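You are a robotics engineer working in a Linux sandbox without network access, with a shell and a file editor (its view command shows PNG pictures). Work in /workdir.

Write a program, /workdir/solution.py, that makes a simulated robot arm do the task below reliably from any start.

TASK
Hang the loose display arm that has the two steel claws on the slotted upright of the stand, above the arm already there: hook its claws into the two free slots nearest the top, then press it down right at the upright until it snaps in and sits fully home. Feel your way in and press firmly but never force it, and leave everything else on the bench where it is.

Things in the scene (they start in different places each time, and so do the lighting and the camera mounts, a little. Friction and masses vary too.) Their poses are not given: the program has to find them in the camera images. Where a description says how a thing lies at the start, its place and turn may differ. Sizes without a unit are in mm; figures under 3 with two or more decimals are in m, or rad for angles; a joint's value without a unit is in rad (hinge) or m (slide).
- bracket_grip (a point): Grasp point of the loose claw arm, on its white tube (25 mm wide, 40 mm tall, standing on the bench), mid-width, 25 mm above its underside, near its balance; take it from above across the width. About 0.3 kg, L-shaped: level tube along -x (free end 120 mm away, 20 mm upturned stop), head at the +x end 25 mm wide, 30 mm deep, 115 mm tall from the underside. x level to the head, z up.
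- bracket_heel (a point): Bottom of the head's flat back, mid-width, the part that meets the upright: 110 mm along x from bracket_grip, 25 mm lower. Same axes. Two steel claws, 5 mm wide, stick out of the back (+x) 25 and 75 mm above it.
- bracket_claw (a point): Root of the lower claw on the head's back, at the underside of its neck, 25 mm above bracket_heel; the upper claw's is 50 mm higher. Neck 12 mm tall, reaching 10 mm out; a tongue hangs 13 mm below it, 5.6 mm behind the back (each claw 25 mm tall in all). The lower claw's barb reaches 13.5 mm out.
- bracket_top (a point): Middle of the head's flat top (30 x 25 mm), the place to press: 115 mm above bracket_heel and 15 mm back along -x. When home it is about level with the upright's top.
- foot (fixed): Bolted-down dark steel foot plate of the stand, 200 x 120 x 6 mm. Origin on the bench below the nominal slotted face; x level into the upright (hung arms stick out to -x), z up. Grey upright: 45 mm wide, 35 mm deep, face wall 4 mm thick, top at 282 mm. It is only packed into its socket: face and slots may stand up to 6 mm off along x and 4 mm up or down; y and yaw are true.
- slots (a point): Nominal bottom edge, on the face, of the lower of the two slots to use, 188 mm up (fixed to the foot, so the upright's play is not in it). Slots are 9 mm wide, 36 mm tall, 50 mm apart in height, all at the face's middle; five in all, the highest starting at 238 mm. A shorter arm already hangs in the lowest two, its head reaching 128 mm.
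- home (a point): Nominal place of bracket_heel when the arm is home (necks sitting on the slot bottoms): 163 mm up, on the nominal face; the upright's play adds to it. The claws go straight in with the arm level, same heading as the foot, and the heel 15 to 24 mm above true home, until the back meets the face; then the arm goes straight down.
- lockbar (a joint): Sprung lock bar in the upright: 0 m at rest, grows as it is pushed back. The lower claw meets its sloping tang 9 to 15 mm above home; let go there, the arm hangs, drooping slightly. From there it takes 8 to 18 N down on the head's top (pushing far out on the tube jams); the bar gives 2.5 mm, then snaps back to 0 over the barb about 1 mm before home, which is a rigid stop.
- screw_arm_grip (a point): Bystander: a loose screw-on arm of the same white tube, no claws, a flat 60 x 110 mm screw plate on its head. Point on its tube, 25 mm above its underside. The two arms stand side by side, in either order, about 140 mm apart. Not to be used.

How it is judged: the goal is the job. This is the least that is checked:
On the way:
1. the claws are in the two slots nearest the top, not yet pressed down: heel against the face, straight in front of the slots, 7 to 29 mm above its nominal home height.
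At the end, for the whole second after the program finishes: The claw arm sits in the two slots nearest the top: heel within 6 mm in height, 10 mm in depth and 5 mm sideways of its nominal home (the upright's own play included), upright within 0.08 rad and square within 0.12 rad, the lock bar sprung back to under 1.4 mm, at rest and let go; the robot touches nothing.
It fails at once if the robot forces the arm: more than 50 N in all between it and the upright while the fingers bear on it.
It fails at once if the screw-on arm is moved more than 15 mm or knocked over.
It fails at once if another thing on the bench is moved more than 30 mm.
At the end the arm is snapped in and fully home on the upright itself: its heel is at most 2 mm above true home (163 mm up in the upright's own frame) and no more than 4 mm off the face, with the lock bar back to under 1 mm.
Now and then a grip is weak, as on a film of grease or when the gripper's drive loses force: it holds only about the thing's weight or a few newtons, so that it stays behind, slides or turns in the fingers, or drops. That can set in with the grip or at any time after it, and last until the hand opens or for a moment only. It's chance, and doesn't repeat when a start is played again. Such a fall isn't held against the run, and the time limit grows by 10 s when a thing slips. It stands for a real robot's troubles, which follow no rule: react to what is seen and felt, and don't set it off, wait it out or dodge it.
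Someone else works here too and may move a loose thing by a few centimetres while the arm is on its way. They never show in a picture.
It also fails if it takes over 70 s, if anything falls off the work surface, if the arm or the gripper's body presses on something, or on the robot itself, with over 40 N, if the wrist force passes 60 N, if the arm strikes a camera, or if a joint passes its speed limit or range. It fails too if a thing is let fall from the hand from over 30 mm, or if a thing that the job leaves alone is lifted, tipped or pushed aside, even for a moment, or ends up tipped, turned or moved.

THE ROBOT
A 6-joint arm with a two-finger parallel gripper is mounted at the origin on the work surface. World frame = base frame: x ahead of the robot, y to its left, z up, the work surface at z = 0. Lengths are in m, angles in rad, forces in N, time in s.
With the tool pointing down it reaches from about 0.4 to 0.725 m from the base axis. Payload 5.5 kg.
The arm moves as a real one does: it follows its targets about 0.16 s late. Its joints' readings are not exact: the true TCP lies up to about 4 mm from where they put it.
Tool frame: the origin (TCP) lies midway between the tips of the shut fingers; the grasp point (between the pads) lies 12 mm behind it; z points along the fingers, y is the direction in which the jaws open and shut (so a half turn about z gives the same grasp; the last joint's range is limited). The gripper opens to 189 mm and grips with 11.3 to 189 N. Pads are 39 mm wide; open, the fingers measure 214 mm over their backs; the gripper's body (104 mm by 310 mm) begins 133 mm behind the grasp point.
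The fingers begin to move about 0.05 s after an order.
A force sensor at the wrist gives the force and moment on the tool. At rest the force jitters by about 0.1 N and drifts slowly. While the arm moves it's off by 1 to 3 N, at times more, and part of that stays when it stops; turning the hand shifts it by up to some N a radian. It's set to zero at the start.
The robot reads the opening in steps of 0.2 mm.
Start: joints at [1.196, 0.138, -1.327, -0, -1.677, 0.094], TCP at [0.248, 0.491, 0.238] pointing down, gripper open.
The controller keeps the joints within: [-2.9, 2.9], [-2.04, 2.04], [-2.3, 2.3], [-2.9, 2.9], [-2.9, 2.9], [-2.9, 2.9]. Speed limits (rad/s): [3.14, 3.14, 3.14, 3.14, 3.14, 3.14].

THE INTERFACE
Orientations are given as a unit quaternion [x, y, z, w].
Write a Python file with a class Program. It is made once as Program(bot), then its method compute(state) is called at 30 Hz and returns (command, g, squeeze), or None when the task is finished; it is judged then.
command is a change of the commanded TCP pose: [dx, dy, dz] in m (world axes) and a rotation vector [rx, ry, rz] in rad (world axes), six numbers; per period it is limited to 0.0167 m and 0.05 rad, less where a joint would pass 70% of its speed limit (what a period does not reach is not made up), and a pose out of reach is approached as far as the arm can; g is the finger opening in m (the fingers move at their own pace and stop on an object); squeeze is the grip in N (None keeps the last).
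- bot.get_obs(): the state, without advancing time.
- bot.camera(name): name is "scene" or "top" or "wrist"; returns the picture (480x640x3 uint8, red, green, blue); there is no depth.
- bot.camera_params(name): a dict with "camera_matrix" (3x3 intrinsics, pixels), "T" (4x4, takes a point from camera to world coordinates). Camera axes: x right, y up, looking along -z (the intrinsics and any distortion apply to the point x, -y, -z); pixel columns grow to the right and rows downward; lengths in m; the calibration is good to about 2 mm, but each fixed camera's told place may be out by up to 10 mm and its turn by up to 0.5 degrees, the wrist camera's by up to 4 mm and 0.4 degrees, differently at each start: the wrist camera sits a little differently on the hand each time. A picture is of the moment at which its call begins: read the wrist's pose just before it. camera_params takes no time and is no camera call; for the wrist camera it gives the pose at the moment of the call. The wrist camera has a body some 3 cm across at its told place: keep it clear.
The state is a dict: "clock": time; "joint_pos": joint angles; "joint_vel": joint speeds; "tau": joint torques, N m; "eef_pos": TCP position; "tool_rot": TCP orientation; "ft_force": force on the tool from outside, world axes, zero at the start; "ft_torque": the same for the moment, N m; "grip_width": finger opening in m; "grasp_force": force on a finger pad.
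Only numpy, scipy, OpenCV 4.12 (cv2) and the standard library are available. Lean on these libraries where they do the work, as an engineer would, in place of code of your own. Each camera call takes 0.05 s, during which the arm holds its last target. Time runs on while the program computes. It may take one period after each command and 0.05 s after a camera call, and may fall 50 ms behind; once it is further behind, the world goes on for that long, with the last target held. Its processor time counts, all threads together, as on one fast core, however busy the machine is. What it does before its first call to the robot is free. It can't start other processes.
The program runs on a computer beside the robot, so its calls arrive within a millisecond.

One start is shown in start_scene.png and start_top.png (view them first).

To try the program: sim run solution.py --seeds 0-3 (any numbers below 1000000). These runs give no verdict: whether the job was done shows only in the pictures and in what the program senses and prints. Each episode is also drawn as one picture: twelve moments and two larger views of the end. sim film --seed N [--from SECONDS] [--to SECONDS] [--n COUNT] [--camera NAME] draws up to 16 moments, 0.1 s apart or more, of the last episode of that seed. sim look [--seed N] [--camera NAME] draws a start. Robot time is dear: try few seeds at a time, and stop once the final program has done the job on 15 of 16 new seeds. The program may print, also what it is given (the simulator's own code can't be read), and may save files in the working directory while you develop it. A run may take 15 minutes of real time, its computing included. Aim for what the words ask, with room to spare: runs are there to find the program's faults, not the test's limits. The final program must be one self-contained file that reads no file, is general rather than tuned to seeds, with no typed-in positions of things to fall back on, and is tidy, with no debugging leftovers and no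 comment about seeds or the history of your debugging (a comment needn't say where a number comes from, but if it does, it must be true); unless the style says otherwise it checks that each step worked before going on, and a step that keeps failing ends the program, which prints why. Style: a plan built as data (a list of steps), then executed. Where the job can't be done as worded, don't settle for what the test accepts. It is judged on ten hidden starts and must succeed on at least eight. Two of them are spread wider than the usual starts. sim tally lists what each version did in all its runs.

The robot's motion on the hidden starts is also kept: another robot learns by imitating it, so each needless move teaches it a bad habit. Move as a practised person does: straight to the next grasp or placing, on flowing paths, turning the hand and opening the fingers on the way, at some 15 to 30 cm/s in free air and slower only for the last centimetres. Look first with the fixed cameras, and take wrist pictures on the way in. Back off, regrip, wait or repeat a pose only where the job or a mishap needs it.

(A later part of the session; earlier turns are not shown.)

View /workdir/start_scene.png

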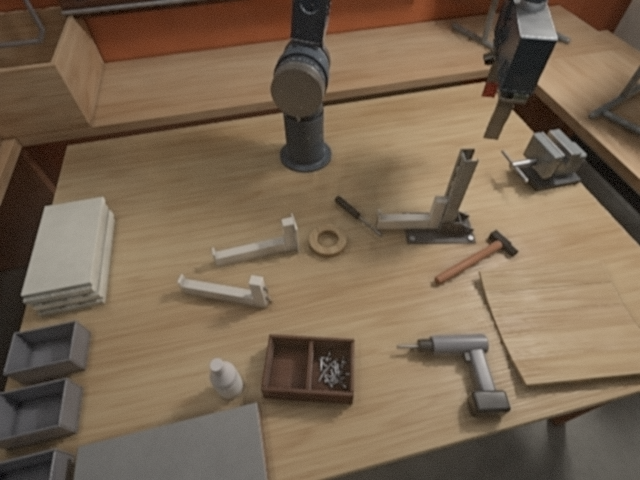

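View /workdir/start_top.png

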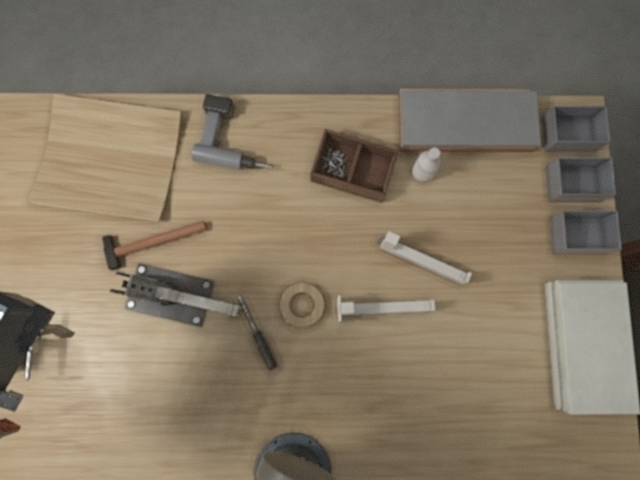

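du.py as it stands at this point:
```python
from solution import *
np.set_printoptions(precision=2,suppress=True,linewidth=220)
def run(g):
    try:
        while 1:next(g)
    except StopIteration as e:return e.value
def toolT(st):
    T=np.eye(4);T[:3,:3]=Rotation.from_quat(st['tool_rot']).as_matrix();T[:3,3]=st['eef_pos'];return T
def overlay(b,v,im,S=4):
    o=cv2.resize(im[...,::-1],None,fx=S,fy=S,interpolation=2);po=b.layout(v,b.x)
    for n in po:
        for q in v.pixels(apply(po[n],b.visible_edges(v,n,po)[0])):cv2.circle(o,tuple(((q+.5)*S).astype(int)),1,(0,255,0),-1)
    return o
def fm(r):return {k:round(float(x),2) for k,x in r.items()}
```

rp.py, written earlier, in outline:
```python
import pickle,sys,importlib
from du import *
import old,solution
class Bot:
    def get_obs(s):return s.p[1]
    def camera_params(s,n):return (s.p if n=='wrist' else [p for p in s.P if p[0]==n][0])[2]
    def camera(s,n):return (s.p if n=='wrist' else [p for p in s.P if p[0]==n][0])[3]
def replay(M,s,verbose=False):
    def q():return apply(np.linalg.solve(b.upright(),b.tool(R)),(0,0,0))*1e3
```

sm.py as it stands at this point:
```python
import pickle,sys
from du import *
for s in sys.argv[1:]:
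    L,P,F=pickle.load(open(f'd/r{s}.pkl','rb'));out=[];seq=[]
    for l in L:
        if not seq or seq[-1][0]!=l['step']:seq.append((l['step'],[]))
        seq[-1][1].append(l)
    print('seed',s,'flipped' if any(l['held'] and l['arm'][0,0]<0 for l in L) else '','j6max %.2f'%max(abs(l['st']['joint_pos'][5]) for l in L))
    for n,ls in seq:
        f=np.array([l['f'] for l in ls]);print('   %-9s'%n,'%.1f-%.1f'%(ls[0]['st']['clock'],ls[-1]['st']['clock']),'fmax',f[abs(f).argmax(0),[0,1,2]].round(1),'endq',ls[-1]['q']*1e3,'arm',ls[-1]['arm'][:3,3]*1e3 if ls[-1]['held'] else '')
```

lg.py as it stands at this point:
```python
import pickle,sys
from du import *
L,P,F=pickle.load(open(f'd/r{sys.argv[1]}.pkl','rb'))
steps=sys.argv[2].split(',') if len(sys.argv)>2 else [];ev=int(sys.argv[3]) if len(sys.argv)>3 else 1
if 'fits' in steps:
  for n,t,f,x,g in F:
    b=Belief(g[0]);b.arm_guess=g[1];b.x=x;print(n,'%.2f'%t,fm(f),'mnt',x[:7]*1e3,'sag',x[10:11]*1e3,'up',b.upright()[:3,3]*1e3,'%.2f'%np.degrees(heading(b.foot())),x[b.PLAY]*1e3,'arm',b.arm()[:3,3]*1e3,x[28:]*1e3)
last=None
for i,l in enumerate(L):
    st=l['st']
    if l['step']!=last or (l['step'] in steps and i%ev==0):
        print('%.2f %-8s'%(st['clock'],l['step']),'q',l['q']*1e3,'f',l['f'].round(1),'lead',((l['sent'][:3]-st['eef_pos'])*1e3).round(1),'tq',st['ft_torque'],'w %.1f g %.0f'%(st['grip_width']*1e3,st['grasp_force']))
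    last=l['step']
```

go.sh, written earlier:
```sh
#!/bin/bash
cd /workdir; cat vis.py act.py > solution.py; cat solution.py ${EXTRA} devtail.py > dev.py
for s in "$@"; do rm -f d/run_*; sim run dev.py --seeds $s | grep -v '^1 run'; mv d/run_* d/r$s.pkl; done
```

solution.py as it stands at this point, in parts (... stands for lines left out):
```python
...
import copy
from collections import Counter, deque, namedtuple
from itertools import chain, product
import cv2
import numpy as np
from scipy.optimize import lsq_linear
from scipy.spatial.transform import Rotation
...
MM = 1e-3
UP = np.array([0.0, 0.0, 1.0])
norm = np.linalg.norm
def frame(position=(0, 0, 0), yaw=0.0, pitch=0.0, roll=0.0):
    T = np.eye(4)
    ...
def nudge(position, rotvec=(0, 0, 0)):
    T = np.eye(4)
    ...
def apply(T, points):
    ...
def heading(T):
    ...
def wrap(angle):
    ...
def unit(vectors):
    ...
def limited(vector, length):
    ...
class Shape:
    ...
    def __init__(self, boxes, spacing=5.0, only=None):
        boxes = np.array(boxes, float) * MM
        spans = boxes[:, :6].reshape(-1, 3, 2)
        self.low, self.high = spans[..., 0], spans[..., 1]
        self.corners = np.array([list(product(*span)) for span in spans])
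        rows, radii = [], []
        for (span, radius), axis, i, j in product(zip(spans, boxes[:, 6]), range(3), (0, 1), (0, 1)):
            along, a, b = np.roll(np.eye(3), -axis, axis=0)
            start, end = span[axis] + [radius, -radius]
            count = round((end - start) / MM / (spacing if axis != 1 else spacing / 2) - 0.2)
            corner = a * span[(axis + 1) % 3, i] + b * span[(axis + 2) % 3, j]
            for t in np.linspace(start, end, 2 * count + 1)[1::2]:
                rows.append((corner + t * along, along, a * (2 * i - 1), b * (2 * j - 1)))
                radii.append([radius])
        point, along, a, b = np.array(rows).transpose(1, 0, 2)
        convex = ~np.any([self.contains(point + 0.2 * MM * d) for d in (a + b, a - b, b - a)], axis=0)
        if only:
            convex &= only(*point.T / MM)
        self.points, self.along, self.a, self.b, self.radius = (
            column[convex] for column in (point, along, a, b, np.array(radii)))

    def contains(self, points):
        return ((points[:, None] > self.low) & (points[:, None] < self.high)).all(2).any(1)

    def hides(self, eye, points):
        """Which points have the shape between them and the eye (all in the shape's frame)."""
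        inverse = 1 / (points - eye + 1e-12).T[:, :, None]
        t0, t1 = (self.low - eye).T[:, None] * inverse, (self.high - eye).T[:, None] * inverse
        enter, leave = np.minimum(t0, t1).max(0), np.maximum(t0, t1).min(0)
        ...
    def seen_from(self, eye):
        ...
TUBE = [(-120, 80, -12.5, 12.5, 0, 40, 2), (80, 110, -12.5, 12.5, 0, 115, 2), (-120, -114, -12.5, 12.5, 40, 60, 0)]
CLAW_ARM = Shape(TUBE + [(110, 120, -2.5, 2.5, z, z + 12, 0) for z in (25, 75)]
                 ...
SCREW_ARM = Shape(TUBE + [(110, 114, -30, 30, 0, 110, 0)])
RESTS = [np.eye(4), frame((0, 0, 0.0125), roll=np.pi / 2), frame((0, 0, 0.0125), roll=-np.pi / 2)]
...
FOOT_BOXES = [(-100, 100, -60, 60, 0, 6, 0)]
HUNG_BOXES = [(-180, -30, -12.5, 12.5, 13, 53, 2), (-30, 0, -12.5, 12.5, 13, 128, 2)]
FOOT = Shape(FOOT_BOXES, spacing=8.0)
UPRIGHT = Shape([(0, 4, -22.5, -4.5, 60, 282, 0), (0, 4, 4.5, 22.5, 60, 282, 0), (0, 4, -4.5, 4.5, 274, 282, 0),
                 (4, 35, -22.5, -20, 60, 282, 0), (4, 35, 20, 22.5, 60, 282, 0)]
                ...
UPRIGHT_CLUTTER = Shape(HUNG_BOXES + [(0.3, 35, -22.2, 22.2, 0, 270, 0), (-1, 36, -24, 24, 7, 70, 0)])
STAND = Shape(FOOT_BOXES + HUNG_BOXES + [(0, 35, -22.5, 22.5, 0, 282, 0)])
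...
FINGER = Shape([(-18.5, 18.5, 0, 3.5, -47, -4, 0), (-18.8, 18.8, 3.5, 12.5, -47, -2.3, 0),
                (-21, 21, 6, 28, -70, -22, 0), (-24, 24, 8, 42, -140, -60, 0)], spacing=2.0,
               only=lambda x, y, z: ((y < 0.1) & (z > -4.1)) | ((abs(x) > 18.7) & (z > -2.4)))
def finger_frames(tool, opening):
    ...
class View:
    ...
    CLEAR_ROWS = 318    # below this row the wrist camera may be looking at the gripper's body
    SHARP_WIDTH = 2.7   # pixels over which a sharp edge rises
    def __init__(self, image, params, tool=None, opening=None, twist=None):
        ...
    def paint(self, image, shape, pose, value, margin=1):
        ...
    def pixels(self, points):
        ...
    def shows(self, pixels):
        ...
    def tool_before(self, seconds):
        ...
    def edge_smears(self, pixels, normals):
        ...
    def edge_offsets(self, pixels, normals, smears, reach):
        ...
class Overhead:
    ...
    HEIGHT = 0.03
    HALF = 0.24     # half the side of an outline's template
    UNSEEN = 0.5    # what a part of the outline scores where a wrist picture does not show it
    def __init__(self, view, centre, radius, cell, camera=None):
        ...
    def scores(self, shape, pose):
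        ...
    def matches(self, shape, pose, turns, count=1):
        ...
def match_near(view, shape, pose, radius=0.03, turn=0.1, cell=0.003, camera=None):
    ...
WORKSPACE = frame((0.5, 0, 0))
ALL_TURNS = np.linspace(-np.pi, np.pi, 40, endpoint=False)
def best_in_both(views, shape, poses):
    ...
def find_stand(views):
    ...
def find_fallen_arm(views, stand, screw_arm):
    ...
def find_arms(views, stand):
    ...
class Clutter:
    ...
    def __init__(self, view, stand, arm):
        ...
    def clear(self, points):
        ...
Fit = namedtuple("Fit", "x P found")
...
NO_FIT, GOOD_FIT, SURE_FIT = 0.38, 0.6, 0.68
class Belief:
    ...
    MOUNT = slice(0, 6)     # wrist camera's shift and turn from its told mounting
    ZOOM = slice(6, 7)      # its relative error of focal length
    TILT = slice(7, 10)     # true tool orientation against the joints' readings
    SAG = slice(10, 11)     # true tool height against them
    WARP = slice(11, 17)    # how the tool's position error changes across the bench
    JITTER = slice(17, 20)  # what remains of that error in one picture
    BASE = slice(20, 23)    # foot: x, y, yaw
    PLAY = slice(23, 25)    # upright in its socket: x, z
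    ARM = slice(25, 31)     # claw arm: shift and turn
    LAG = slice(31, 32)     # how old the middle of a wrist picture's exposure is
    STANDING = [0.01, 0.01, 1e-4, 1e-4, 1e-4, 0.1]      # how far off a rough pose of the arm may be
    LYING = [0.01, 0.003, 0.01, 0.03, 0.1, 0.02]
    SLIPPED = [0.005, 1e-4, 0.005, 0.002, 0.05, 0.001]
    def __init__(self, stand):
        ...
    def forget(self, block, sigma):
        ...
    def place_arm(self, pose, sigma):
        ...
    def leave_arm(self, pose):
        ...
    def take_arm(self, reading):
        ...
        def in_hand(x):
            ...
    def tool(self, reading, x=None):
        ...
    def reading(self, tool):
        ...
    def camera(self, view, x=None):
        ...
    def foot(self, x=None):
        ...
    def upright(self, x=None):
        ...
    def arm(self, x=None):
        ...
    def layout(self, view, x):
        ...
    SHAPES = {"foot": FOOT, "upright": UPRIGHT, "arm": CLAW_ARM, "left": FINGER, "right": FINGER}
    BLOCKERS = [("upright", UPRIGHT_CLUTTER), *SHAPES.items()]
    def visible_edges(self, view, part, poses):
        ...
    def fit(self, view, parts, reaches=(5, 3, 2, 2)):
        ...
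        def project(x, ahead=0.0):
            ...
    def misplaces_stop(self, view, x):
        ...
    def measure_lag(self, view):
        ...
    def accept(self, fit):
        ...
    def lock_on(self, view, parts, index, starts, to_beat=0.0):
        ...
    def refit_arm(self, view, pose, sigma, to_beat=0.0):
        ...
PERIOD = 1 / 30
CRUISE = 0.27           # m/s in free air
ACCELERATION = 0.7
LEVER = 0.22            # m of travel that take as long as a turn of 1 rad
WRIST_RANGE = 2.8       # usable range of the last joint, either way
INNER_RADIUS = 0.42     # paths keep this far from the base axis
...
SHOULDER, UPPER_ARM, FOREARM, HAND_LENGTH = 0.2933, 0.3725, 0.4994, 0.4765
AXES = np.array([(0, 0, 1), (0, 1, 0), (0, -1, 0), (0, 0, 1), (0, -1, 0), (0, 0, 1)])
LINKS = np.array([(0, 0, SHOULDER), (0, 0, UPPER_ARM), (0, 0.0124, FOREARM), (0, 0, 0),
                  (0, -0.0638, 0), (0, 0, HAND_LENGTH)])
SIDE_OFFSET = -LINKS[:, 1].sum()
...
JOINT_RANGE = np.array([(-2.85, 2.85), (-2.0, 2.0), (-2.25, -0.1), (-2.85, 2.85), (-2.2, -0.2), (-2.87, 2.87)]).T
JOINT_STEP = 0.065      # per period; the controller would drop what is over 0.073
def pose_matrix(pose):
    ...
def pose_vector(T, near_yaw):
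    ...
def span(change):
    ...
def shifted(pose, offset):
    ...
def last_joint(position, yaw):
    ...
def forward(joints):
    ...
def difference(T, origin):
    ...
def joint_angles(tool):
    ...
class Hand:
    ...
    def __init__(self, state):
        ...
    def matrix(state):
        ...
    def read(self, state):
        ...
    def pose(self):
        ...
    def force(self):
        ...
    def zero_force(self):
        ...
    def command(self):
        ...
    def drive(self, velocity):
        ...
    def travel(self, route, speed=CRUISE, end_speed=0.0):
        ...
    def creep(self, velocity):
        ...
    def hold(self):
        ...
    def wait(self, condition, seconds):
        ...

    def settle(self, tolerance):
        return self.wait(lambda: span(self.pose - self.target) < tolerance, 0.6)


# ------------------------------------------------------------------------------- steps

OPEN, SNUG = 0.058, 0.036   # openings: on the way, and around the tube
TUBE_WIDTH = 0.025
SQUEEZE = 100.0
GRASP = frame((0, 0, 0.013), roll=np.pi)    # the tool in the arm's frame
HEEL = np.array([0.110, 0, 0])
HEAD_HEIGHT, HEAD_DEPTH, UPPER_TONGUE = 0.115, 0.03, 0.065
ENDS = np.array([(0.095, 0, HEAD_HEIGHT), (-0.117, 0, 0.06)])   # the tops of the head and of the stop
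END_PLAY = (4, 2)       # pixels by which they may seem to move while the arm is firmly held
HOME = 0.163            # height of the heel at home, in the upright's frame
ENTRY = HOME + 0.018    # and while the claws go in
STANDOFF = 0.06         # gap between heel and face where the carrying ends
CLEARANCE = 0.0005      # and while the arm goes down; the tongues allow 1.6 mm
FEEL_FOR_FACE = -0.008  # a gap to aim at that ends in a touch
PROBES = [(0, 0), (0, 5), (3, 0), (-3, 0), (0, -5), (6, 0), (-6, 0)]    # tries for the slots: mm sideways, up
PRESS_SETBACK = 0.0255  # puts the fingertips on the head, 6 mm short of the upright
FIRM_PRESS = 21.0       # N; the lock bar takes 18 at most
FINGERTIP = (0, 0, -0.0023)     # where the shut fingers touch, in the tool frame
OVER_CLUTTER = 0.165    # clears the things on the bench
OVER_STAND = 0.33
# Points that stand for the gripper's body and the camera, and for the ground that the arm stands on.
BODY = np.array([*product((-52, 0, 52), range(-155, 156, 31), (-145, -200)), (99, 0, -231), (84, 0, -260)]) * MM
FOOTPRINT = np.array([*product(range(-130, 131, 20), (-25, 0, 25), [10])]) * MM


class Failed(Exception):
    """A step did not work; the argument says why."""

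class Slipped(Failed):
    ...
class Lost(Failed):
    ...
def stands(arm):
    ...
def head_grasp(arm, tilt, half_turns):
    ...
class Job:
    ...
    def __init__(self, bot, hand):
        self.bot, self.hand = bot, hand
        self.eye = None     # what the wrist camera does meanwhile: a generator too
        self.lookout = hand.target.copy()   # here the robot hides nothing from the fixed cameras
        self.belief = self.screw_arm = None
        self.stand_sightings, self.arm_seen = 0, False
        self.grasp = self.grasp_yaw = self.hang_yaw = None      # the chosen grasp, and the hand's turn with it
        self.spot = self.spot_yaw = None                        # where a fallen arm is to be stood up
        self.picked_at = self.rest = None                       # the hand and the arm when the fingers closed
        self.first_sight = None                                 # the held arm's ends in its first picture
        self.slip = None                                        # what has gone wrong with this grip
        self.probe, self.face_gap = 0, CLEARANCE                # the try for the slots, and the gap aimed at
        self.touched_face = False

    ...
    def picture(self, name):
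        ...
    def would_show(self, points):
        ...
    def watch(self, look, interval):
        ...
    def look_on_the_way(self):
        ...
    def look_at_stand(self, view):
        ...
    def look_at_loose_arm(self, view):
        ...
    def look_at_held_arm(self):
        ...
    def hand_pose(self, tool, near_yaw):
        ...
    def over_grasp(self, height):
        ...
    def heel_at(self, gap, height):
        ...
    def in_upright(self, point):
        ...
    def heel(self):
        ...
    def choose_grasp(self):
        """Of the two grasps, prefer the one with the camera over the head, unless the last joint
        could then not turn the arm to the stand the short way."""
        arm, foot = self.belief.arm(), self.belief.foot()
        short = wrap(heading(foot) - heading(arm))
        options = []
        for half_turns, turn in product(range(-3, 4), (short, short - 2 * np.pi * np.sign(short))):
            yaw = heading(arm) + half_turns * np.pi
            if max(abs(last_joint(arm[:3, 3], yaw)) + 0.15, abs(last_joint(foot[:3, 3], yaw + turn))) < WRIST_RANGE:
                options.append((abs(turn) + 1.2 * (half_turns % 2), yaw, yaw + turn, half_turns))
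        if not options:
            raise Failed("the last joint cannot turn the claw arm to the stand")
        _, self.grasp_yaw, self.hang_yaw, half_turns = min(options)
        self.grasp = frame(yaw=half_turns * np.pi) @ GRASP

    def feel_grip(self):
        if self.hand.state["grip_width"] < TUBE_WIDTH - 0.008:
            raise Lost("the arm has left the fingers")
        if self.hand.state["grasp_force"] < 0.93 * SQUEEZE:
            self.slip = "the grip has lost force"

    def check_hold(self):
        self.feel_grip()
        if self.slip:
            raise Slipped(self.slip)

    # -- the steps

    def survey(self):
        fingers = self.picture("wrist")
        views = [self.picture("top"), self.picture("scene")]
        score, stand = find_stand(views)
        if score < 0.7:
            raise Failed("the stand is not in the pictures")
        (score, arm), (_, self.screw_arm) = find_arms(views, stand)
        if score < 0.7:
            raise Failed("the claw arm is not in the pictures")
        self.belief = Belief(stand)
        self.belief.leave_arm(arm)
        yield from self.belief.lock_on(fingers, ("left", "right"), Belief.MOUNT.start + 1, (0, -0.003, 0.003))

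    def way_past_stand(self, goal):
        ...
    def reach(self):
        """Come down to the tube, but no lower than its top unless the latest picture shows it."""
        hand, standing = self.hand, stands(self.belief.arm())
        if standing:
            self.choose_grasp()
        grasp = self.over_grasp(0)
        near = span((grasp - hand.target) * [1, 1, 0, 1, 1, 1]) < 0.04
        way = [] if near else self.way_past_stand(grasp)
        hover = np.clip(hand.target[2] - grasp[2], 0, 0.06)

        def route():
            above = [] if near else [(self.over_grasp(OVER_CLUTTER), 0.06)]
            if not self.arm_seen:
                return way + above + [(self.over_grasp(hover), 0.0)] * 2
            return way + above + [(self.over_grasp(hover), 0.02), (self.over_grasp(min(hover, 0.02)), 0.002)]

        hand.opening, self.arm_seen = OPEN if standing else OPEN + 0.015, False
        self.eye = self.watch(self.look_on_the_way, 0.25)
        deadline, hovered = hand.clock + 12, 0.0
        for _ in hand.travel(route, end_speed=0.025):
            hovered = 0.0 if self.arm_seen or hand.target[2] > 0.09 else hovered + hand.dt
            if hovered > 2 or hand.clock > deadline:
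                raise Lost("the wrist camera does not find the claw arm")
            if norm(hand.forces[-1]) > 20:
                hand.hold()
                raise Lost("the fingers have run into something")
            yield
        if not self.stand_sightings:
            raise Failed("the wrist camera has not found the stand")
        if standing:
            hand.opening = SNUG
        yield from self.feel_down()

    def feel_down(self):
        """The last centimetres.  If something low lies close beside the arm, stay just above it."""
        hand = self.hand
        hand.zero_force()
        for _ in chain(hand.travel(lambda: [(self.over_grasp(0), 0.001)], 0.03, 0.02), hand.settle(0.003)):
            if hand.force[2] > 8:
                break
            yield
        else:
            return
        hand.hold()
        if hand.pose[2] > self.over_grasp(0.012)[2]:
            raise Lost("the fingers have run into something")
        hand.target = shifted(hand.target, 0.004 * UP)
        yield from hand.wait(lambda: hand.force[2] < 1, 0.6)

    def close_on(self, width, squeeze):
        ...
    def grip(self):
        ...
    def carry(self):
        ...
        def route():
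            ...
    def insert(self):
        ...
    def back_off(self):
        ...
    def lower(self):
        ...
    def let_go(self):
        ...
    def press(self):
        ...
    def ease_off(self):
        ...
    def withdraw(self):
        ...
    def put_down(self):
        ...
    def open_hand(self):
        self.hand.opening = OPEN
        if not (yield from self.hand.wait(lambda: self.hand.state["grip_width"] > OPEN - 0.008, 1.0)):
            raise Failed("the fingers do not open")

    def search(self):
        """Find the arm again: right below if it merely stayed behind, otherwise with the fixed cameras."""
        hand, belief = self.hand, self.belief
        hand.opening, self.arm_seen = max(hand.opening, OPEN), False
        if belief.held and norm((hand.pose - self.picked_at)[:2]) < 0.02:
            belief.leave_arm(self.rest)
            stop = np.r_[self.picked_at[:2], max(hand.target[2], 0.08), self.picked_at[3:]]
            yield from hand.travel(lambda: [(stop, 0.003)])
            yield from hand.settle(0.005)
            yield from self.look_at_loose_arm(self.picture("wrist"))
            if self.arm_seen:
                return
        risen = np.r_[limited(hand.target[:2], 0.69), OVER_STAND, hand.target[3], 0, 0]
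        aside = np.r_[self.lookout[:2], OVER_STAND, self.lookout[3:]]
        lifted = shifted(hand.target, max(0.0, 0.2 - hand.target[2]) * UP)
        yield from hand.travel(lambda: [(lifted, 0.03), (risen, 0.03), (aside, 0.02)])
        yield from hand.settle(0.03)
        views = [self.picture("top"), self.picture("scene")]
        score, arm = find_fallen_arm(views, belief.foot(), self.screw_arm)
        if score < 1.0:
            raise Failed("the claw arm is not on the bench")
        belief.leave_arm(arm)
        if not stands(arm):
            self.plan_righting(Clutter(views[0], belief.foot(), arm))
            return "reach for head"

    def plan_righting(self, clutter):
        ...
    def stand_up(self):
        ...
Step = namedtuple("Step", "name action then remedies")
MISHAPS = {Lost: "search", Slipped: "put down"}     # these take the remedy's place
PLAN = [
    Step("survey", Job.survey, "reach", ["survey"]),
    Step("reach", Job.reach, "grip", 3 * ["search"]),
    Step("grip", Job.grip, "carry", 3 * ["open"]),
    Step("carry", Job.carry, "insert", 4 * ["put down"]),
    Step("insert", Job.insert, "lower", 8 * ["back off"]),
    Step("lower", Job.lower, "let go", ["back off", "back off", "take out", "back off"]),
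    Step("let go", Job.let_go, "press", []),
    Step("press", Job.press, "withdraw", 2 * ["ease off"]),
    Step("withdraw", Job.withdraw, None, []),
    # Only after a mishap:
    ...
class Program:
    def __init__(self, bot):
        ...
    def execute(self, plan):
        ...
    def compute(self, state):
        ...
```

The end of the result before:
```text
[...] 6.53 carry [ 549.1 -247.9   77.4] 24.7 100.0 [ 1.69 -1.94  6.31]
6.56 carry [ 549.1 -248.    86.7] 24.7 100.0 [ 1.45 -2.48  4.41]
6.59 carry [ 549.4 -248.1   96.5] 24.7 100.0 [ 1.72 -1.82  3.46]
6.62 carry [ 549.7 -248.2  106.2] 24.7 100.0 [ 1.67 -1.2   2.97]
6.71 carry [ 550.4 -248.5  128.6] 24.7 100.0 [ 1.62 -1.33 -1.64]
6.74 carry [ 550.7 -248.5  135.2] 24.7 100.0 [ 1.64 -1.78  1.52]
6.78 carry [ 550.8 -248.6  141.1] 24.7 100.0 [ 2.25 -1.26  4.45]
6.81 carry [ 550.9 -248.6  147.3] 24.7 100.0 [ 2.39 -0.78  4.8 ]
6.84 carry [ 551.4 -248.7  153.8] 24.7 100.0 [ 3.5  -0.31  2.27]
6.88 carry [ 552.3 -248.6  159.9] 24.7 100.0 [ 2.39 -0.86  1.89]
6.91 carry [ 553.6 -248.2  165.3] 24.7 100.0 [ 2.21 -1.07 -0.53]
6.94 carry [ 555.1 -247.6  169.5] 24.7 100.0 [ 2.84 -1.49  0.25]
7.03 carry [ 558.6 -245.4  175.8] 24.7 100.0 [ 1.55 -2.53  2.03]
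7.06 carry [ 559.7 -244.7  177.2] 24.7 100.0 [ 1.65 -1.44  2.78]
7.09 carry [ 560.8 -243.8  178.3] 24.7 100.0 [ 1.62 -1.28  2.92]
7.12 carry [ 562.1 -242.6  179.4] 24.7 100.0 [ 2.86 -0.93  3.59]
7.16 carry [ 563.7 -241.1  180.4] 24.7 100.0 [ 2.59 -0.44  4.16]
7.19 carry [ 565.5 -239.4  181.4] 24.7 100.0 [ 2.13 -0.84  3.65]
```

```bash
cd /workdir && sim tally | tail -4; sim tally dev.py | tail -3; python3 - <<'E'
import pickle
from du import *
import solution as M
from rp import Bot
L,P,F=pickle.load(open('d/r401.pkl','rb'));bot=Bot();bot.P=P;bot.p=[p for p in P if p[0]=='wrist'][0]
h=M.Hand(P[0][1]);j=M.Job(bot,h);run(j.survey());b=j.belief;f0=b.foot();s0=j.screw_arm
clk=np.array([l['st']['clock'] for l in L])
for p in P[3:-2]:
    if p[0]!='wrist':continue
    bot.p=p;l=L[min(np.searchsorted(clk,p[1]['clock']),len(L)-1)]
    if l['step']!='reach':break
    run(j.look_on_the_way());v=j.picture('wrist')
    if j.arm_seen:
        sc,q=match_near(v,SCREW_ARM,s0,camera=b.camera(v));ia=np.linalg.inv(b.arm())
        print('%.2f'%p[1]['clock'],b.arm()[:2,3]*1e3,round(sc,2),apply(ia@q,(.112,0,0))[:2]*1e3,heading(ia@q).round(2),'foot-corrected',apply(ia@nudge((b.foot()-f0)[:3,3])@s0,(.112,0,0))[:2]*1e3,heading(ia@s0).round(2))
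print(b.arm())
E
```

```text
version 24, solution.py: 4 runs, on seeds 300-303; peak wrist force 61 N, highest fall 1 mm, largest shift of a thing to be left alone 11 mm
version 25, dev.py: 2 runs, on seeds 301-302; peak wrist force 46 N, highest fall 14 mm, largest shift of a thing to be left alone 4 mm
version 26, dev.py: 2 runs, on seeds 302,401; peak wrist force 14 N, highest fall 0 mm, largest shift of a thing to be left alone 7 mm
version 27, solution.py as it stands: 16 runs, on seeds 400-415; peak wrist force 17 N, highest fall 1 mm, largest shift of a thing to be left alone 9 mm
version 25, dev.py: 2 runs, on seeds 301-302; peak wrist force 46 N, highest fall 14 mm, largest shift of a thing to be left alone 4 mm
version 26, dev.py as it stands: 2 runs, on seeds 302,401; peak wrist force 14 N, highest fall 0 mm, largest shift of a thing to be left alone 7 mm
version 27, solution.py: 16 runs, on seeds 400-415; peak wrist force 17 N, highest fall 1 mm, largest shift of a thing to be left alone 9 mm
3.36 [ 541.76 -233.96] 0.67 [-14.59  70.04] 3.12 foot-corrected [-10.73  77.81] 3.12
3.61 [ 541.67 -233.87] 0.63 [-15.25  73.06] 3.12 foot-corrected [-10.64  77.95] 3.12
3.86 [ 541.66 -233.81] 0.67 [-14.46  70.17] 3.12 foot-corrected [-10.61  77.99] 3.12
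4.11 [ 541.73 -233.64] 0.73 [-17.88  72.34] 3.12 foot-corrected [-10.56  77.92] 3.12
4.36 [ 553.1  -249.34] 0.75 [-30.29  57.52] 3.12 foot-corrected [-22.98  63.09] 3.12
4.61 [ 553.   -249.55] 0.67 [-27.56  58.32] 3.12 foot-corrected [-23.13  63.15] 3.12
4.86 [ 552.9  -249.62] 0.64 [-27.41  63.98] 3.07 foot-corrected [-23.17  63.25] 3.12
5.11 [ 552.9  -249.58] 0.63 [-55.75  66.2 ] 3.07 foot-corrected [-23.16  63.25] 3.12
5.36 [ 552.87 -249.6 ] 0.63 [-58.7   65.49] 3.07 foot-corrected [-23.12  63.3 ] 3.12
5.61 [ 552.95 -249.67] 0.62 [-58.88  65.27] 3.07 foot-corrected [-23.25  63.19] 3.12
[[-0.24  0.97  0.    0.55]
 [-0.97 -0.24 -0.   -0.25]
 [-0.   -0.    1.   -0.  ]
 [ 0.    0.    0.    1.  ]]
```

```bash
cd /workdir && cp solution.py v27.py && python3 - <<'E'
def sub(f,pairs):
    s=open(f).read()
    for a,b in pairs:
        assert s.count(a)==1,(s.count(a),a)
        s=s.replace(a,b)
    open(f,'w').write(s)
sub('vis.py',[
('''    def contains(self, points):
        return ((points[:, None] > self.low) & (points[:, None] < self.high)).all(2).any(1)
''','''    def distances(self, points):
        """Roughly how far each point is from the shape; negative inside."""
        return np.maximum(self.low - points[:, None], points[:, None] - self.high).max(2).min(1)
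'''),
('''~np.any([self.contains(point + 0.2 * MM * d) for d in (a + b, a - b, b - a)], axis=0)''',
 '''np.all([self.distances(point + 0.2 * MM * d) >= 0 for d in (a + b, a - b, b - a)], axis=0)'''),
])
sub('act.py',[
('''OPEN, SNUG = 0.058, 0.036   # openings: on the way, and around the tube
''','''OPEN, NARROW, SNUG = 0.058, 0.044, 0.036    # openings: on the way, the same beside a neighbour, around the tube
ROOM = 0.018            # wanted between the fingers and the screw-on arm
SLIDES = np.arange(-20, 41, 5) * MM     # grasps along the tube from which the camera still sees its end
'''),
('''# Points that stand for the gripper's body and the camera, and for the ground that the arm stands on.
''','''# Points that stand for a finger's back, for the gripper's body and the camera, and for the arm's footing.
FINGER_BACK = np.array([(x, y, -z) for x in range(-24, 25, 8)
                        for y, z in ((13, 0), (14, 25), (22, 60), (30, 80), (40, 100))]) * MM
'''),
('''        self.belief = self.screw_arm = None
''','''        self.belief = self.screw_arm_from_stand = None
'''),
('''        self.spot = self.spot_yaw = None ''','''        self.gape, self.room = OPEN, np.inf                     # the opening for it, and the room around it
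        self.spot = self.spot_yaw = None '''),
('''        self.grasp = frame(yaw=half_turns * np.pi) @ GRASP
''','''        self.grasp = frame(yaw=half_turns * np.pi) @ GRASP
        self.make_room()

    def screw_arm(self):
        """Its pose as the fixed cameras saw it, less the error that they made with the stand."""
        return nudge(self.belief.foot()[:3, 3]) @ self.screw_arm_from_stand

    def make_room(self):
        """If the screw-on arm stands close, grasp further along the tube and keep the fingers narrower."""
        arm = np.linalg.solve(self.screw_arm(), self.belief.arm())
        backs = np.vstack([apply(finger, FINGER_BACK) for finger in finger_frames(np.eye(4), OPEN)])
        grasps = [nudge((-self.grasp[0, 3], 0, 0)) @ self.grasp @ nudge((slide, 0, 0)) for slide in SLIDES]
        rooms = [SCREW_ARM.distances(apply(arm @ grasp, backs)).min() for grasp in grasps]
        best = np.argmax(np.minimum(rooms, ROOM) - 0.1 * abs(SLIDES))
        self.grasp, self.room = grasps[best], rooms[best]
        self.gape = np.clip(OPEN + 2 * (self.room - ROOM), NARROW, OPEN)
'''),
('''        (score, arm), (_, self.screw_arm) = find_arms(views, stand)
''','''        (score, arm), (_, screw_arm) = find_arms(views, stand)
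'''),
('''        self.belief = Belief(stand)
''','''        self.belief, self.screw_arm_from_stand = Belief(stand), nudge(-stand[:3, 3]) @ screw_arm
'''),
('''            self.choose_grasp()
        grasp =''','''            self.choose_grasp()
        else:
            self.gape, self.room = OPEN + 0.015, np.inf
        grasp ='''),
('''[(self.over_grasp(OVER_CLUTTER), 0.06)]
''','''[(self.over_grasp(OVER_CLUTTER), np.clip(2 * self.room, 0.025, 0.06))]
'''),
('''        hand.opening, self.arm_seen = OPEN if standing else OPEN + 0.015, False
        self.eye = self.watch(self.look_on_the_way, 0.25)
''','''        self.eye, self.arm_seen = self.watch(self.look_on_the_way, 0.25), False
'''),
('''                raise Lost("the fingers have run into something")
            yield
        if not self.stand''','''                raise Lost("the fingers have run into something")
            if standing and hand.target[2] > 0.06:
                self.make_room()
            hand.opening = self.gape
            yield
        if not self.stand'''),
('''        self.hand.opening = OPEN
        if not (yield from self.hand.wait(lambda: self.hand.state["grip_width"] > OPEN - 0.008, 1.0)):''',
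'''        self.hand.opening = self.gape
        if not (yield from self.hand.wait(lambda: self.hand.state["grip_width"] > self.gape - 0.008, 1.0)):'''),
('''max(hand.opening, OPEN), False''','''self.gape, False'''),
('''belief.foot(), self.screw_arm)''','''belief.foot(), self.screw_arm())'''),
])
E
cat vis.py act.py > solution.py; awk 'length>120' solution.py; grep -n "contains" solution.py
cat > mc.py <<'E'
import pickle,time
from du import *
import v27
for n in('CLAW_ARM','UPRIGHT','FINGER','FOOT'):print(n,np.array_equal(globals()[n].points,getattr(v27,n).points))
L,P,F=pickle.load(open('d/r401.pkl','rb'))
j=Job(None,Hand(P[0][1]));j.belief=Belief(frame((.5,.2,0),1.5));j.belief.leave_arm(frame((.55,-.25,0),-1.8))
for y in(55,63,75,90,110):
  out=[]
  for x in range(-70,71,20):
    S=j.belief.arm()@frame((x*MM+.112,y*MM,0),np.pi);j.screw_arm_from_stand=nudge((-.5,-.2,0))@S
    t=time.time();j.choose_grasp();t=time.time()-t
    out.append('%d:(%d,%d,%d)'%(x,round(j.grasp[0,3]*1e3),j.room*1e3,j.gape*1e3))
  print(y,*out,'%.1f ms'%(t*1e3))
E
python3 mc.py
```

```text
CLAW_ARM True
UPRIGHT True
FINGER True
FOOT True
55 -70:(0,0,44) -50:(5,-1,44) -30:(30,0,44) -10:(0,-8,44) 10:(-20,3,44) 30:(-15,18,58) 50:(0,23,58) 70:(0,43,58) 2.7 ms
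63 -70:(0,7,44) -50:(15,7,44) -30:(35,7,44) -10:(0,-8,44) 10:(-20,3,44) 30:(-15,19,58) 50:(0,23,58) 70:(0,44,58) 3.6 ms
75 -70:(5,19,58) -50:(25,19,58) -30:(40,13,49) -10:(0,-2,44) 10:(-20,3,44) 30:(-15,19,58) 50:(0,23,58) 70:(0,44,58) 3.1 ms
90 -70:(5,19,58) -50:(25,18,58) -30:(40,14,50) -10:(25,8,44) 10:(-20,4,44) 30:(-15,18,58) 50:(0,24,58) 70:(0,43,58) 3.4 ms
110 -70:(0,28,58) -50:(0,24,58) -30:(15,19,58) -10:(35,18,58) 10:(0,10,44) 30:(-15,18,58) 50:(0,23,58) 70:(0,43,58) 3.5 ms
```

```bash
cd /workdir && sed -i 's/np.arange(-20, 41, 5)/np.arange(-20, 51, 5)/; s/ROOM) - 0.1 \* abs(SLIDES)/ROOM) - 0.05 * abs(SLIDES)/; s/if standing and hand.target\[2\] > 0.06:/if standing and 0.06 < hand.target[2] < 0.25:/' act.py && cat vis.py act.py > solution.py && python3 mc.py | tail -5 && ./go.sh 401; sim tally dev.py | tail -1; python3 sm.py 401; python3 lg.py 401 fits | tail -32
```

```text
55 -70:(0,0,44) -50:(10,0,44) -30:(30,0,44) -10:(50,0,44) 10:(-20,3,44) 30:(-15,18,58) 50:(0,23,58) 70:(0,43,58) 3.9 ms
63 -70:(0,7,44) -50:(15,7,44) -30:(35,7,44) -10:(50,4,44) 10:(-20,3,44) 30:(-15,19,58) 50:(0,23,58) 70:(0,44,58) 4.2 ms
75 -70:(5,19,58) -50:(25,19,58) -30:(45,18,58) -10:(50,4,44) 10:(-20,3,44) 30:(-15,19,58) 50:(0,23,58) 70:(0,44,58) 3.4 ms
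90 -70:(5,19,58) -50:(25,18,58) -30:(45,19,58) -10:(25,8,44) 10:(45,8,44) 30:(-15,18,58) 50:(0,24,58) 70:(0,43,58) 2.4 ms
110 -70:(0,28,58) -50:(0,24,58) -30:(15,19,58) -10:(35,18,58) 10:(50,14,50) 30:(-15,18,58) 50:(0,23,58) 70:(0,43,58) 2.9 ms
seed 401: ran (17.7 s, 0.17 s of it while the program computed)
  peaks (forces smoothed over 0.04 s; joint_speed as a share of its limit): {'wrist_N': 12.28, 'joint_speed': 0.36}; upsets: ['bracket was moved 19 mm at 4.1 s']
  printed:
    The claw arm is snapped in and home.
seed 401 drawn, picture: /workdir/pics/film_90_401.png
version 28, dev.py as it stands: 1 runs, on seeds 401; peak wrist force 12 N, highest fall 0 mm, largest shift of a thing to be left alone 0 mm
seed 401  j6max 1.63
   survey    0.0-0.0 fmax [0. 0. 0.] endq [456.07 320.69 238.03] arm 
   reach     0.3-5.8 fmax [-7.4 -3.8  6.2] endq [-384.9   216.16   12.54] arm 
   grip      5.8-6.0 fmax [0.6 0.3 0.5] endq [-384.82  216.21   10.07] arm 
   carry     6.0-10.1 fmax [ 5.2 -3.1 -9.9] endq [-92.2   -0.54 215.83] arm [-39.42   0.01  14.19]
   insert    10.2-12.3 fmax [-4.4  0.6 -2.3] endq [ -1.4   -0.09 181.56] arm [-39.43   0.    14.29]
   lower     12.3-13.1 fmax [-5.   0.5  4.2] endq [ -0.71  -0.24 172.38] arm [-39.43   0.    14.29]
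   let go    13.1-14.1 fmax [-5.3 -2.2  6.1] endq [-34.72  -0.02 298.56] arm 
   press     14.2-15.8 fmax [ 1.4 -1.7 10. ] endq [-25.45  -0.07 275.13] arm 
   withdraw  15.8-16.3 fmax [-1.2  2.5 14. ] endq [-25.48   0.34 299.16] arm 
   end       16.3-16.3 fmax [-0.3  0.1  0.7] endq [-25.47   0.34 300.45] arm 
14 4.65 {'arm': 0.92} mnt [ 0.55 -3.79 -2.37  0.6   1.4  -2.65  0.51] sag [-0.48] up [676.64 132.99   3.88] 101.78 [4.4  3.88] arm [ 553.13 -249.47   -0.01] [0.   0.   1.67 4.77]
15 4.90 {'arm': 0.88} mnt [ 0.5  -3.83 -2.4   0.74  1.22 -2.66  0.36] sag [-0.52] up [676.62 132.99   3.87] 101.77 [4.39 3.87] arm [ 553.07 -249.34   -0.01] [0.   0.   1.86 4.81]
16 5.15 {'arm': 0.69} mnt [ 0.48 -3.91 -2.44  1.06  1.15 -2.66  0.2 ] sag [-0.53] up [676.59 132.99   3.89] 101.78 [4.4  3.89] arm [ 553.06 -249.24   -0.01] [0.   0.   2.25 4.88]
17 5.40 {'arm': 0.82} mnt [ 0.47 -3.94 -2.35  1.17  1.1  -2.66  0.51] sag [-0.41] up [676.59 132.99   3.98] 101.78 [4.39 3.98] arm [ 553.08 -249.2    -0.01] [0.   0.   2.01 4.85]
18 5.65 {'arm': 0.81} mnt [ 0.43 -3.97 -2.35  1.29  0.99 -2.66  0.5 ] sag [-0.37] up [676.58 132.98   4.02] 101.78 [4.38 4.02] arm [ 553.1  -249.16   -0.01] [0.   0.   1.96 4.84]
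20 6.12 {'arm': 0.79} mnt [ 0.36 -3.97 -2.4   1.28  0.78 -2.66  0.3 ] sag [-0.43] up [676.58 132.98   3.96] 101.78 [4.44 3.96] arm [-39.83   0.01  13.88] [ 0.58  0.4  -0.04  4.87]
21 6.43 {'arm': 0.83} mnt [ 0.36 -3.97 -2.4   1.29  0.75 -2.71  0.33] sag [-0.43] up [676.59 132.97   3.96] 101.77 [4.44 3.96] arm [-39.89   0.01  13.91] [0.74 0.78 0.01 4.87]
22 6.75 {'arm': 0.93} mnt [ 0.36 -3.97 -2.39  1.28  0.76 -2.79  0.34] sag [-0.42] up [676.59 132.96   3.96] 101.77 [4.44 3.96] arm [-39.86   0.01  13.91] [0.83 0.54 0.09 4.87]
23 7.07 {'arm': 0.9} mnt [ 0.37 -3.97 -2.38  1.29  0.78 -2.83  0.37] sag [-0.41] up [676.6  132.96   3.97] 101.77 [4.44 3.97] arm [-39.89   0.    13.95] [0.84 0.71 0.14 4.87]
24 7.38 {'arm': 0.63} mnt [ 0.37 -3.96 -2.35  1.27  0.78 -2.85  0.49] sag [-0.38] up [676.6  132.95   4.  ] 101.77 [4.43 4.  ] arm [-39.7    0.    14.04] [0.85 0.58 0.17 4.85]
25 7.70 {'arm': 0.93} mnt [ 0.37 -3.96 -2.34  1.27  0.78 -2.82  0.56] sag [-0.36] up [676.6  132.96   4.01] 101.77 [4.43 4.01] arm [-39.9    0.    14.12] [0.78 0.93 0.14 4.84]
26 8.02 {'arm': 0.97, 'foot': 0.98} mnt [ 0.35 -4.   -2.2   1.39  0.7  -2.81  1.09] sag [-0.31] up [676.7  133.02   4.05] 101.81 [4.47 4.05] arm [-39.93   0.    14.12] [0.72 0.94 0.19 4.64]
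27 8.33 {'arm': 0.83, 'foot': 0.98} mnt [ 0.39 -3.97 -2.31  1.28  0.86 -2.77  0.7 ] sag [-0.28] up [676.72 133.14   3.99] 101.82 [4.41 3.99] arm [-39.9    0.    14.16] [0.89 0.66 0.21 4.49]
28 8.65 {'arm': 0.7, 'foot': 0.96} mnt [ 0.42 -3.96 -2.35  1.2   1.   -2.72  0.59] sag [-0.25] up [676.71 133.19   3.97] 101.81 [4.37 3.97] arm [-39.86   0.    14.21] [0.97 0.55 0.18 4.34]
29 8.97 {'arm': 0.73, 'foot': 0.79, 'upright': 1.0} mnt [ 0.5  -4.01 -2.42  1.39  1.33 -2.62  0.32] sag [-0.22] up [676.7  133.27   3.96] 101.80 [4.25 3.96] arm [-39.54   0.01  14.21] [ 1.18 -0.23  0.13  4.25]
30 9.28 {'arm': 0.8, 'foot': 0.9, 'upright': 0.91} mnt [ 0.47 -4.04 -2.43  1.56  1.25 -2.63  0.21] sag [-0.2] up [676.73 133.3    4.02] 101.80 [4.33 4.02] arm [-39.51   0.01  14.19] [ 1.03 -1.29  0.15  4.25]
31 9.60 {'arm': 0.84, 'foot': 0.98} mnt [ 0.46 -4.06 -2.38  1.69  1.22 -2.62  0.34] sag [-0.22] up [676.76 133.26   4.02] 101.77 [4.34 4.02] arm [-39.51   0.01  14.21] [ 0.94 -1.9   0.1   4.21]
32 9.92 {'arm': 0.94, 'foot': 0.94} mnt [ 0.43 -4.07 -2.38  1.71  1.09 -2.62  0.3 ] sag [-0.25] up [676.8  133.22   3.97] 101.75 [4.36 3.97] arm [-39.42   0.01  14.19] [ 0.82 -1.99  0.06  4.15]
34 10.32 {'arm': 0.97, 'foot': 0.87, 'upright': 0.84} mnt [ 0.42 -4.   -2.29  1.43  1.08 -2.58  0.74] sag [-0.17] up [676.82 133.22   4.01] 101.76 [4.47 4.01] arm [-39.42   0.01  14.19] [ 0.77 -2.67  0.05  4.15]
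35 10.63 {'arm': 0.97, 'foot': 0.9, 'upright': 0.79} mnt [ 0.41 -3.93 -2.27  1.13  1.05 -2.55  0.85] sag [-0.12] up [676.82 133.22   4.08] 101.77 [4.58 4.08] arm [-39.43   0.01  14.23] [ 0.7  -2.52  0.05  4.19]
36 10.95 {'arm': 0.76, 'foot': 0.78, 'upright': 0.74} mnt [ 0.42 -3.87 -2.28  0.92  1.08 -2.52  0.81] sag [-0.1] up [676.81 133.21   4.16] 101.77 [4.59 4.16] arm [-39.43   0.    14.29] [ 0.7  -2.46  0.05  4.22]
37 13.13 {'arm': 1.0, 'foot': 0.97, 'upright': 0.67} mnt [ 0.39 -3.87 -2.29  0.9   0.99 -2.51  0.76] sag [-0.04] up [676.8  133.23   4.28] 101.77 [4.6  4.28] arm [-39.55   0.    14.24] [ 0.65 -2.73  0.09  4.23]
0.00 survey   q [456.07 320.69 238.03] f [0. 0. 0.] lead [-0. -0. -0.] tq [0. 0. 0.] w 188.5 g 0
0.35 reach    q [456.07 320.69 238.03] f [-0.   0.1 -0.1] lead [ 2.9 -3.1  1.9] tq [ 0.  0. -0.] w 188.5 g 0
5.82 grip     q [-384.87  216.17   11.68] f [0.2 0.  0.2] lead [-0.1 -0.1 -2.2] tq [ 0.01 -0.02 -0.02] w 36.0 g 0
6.00 carry    q [-448.01  246.6    -3.95] f [0.5 1.1 3. ] lead [-0.  -0.1  0.6] tq [0.01 0.21 0.07] w 24.7 g 98
10.15 insert   q [-84.98  -0.49 213.89] f [ 4.1 -0.4 -1.4] lead [-2.7 27.8 -9. ] tq [1.08 0.06 0.03] w 24.7 g 100
12.32 lower    q [ -1.09  -0.09 181.52] f [ 0.   0.4 -0.1] lead [-0.2  0.6 -1. ] tq [ 0.13  0.03 -0.  ] w 24.7 g 100
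13.13 let go   q [ -0.96  -0.28 171.21] f [-5.3  0.2  3.7] lead [-0.   0.1  1.2] tq [-1.11 -0.24 -0.01] w 24.7 g 100
14.17 press    q [-32.48  -0.11 298.45] f [ 0.4 -1.7 -0.3] lead [-1.6  6.8 -5.1] tq [ 0.15 -0.24 -0.02] w 6.1 g 0
15.80 withdraw q [-25.46  -0.09 275.1 ] f [-1.2  1.8 12.2] lead [-0.  -0.   1.2] tq [-0.03  0.43  0.02] w 0.5 g 6
16.30 end      q [-25.47   0.34 300.45] f [-0.3  0.1  0.7] lead [0.4 0.1 2.9] tq [-0.01  0.   -0.01] w 0.5 g 0
```

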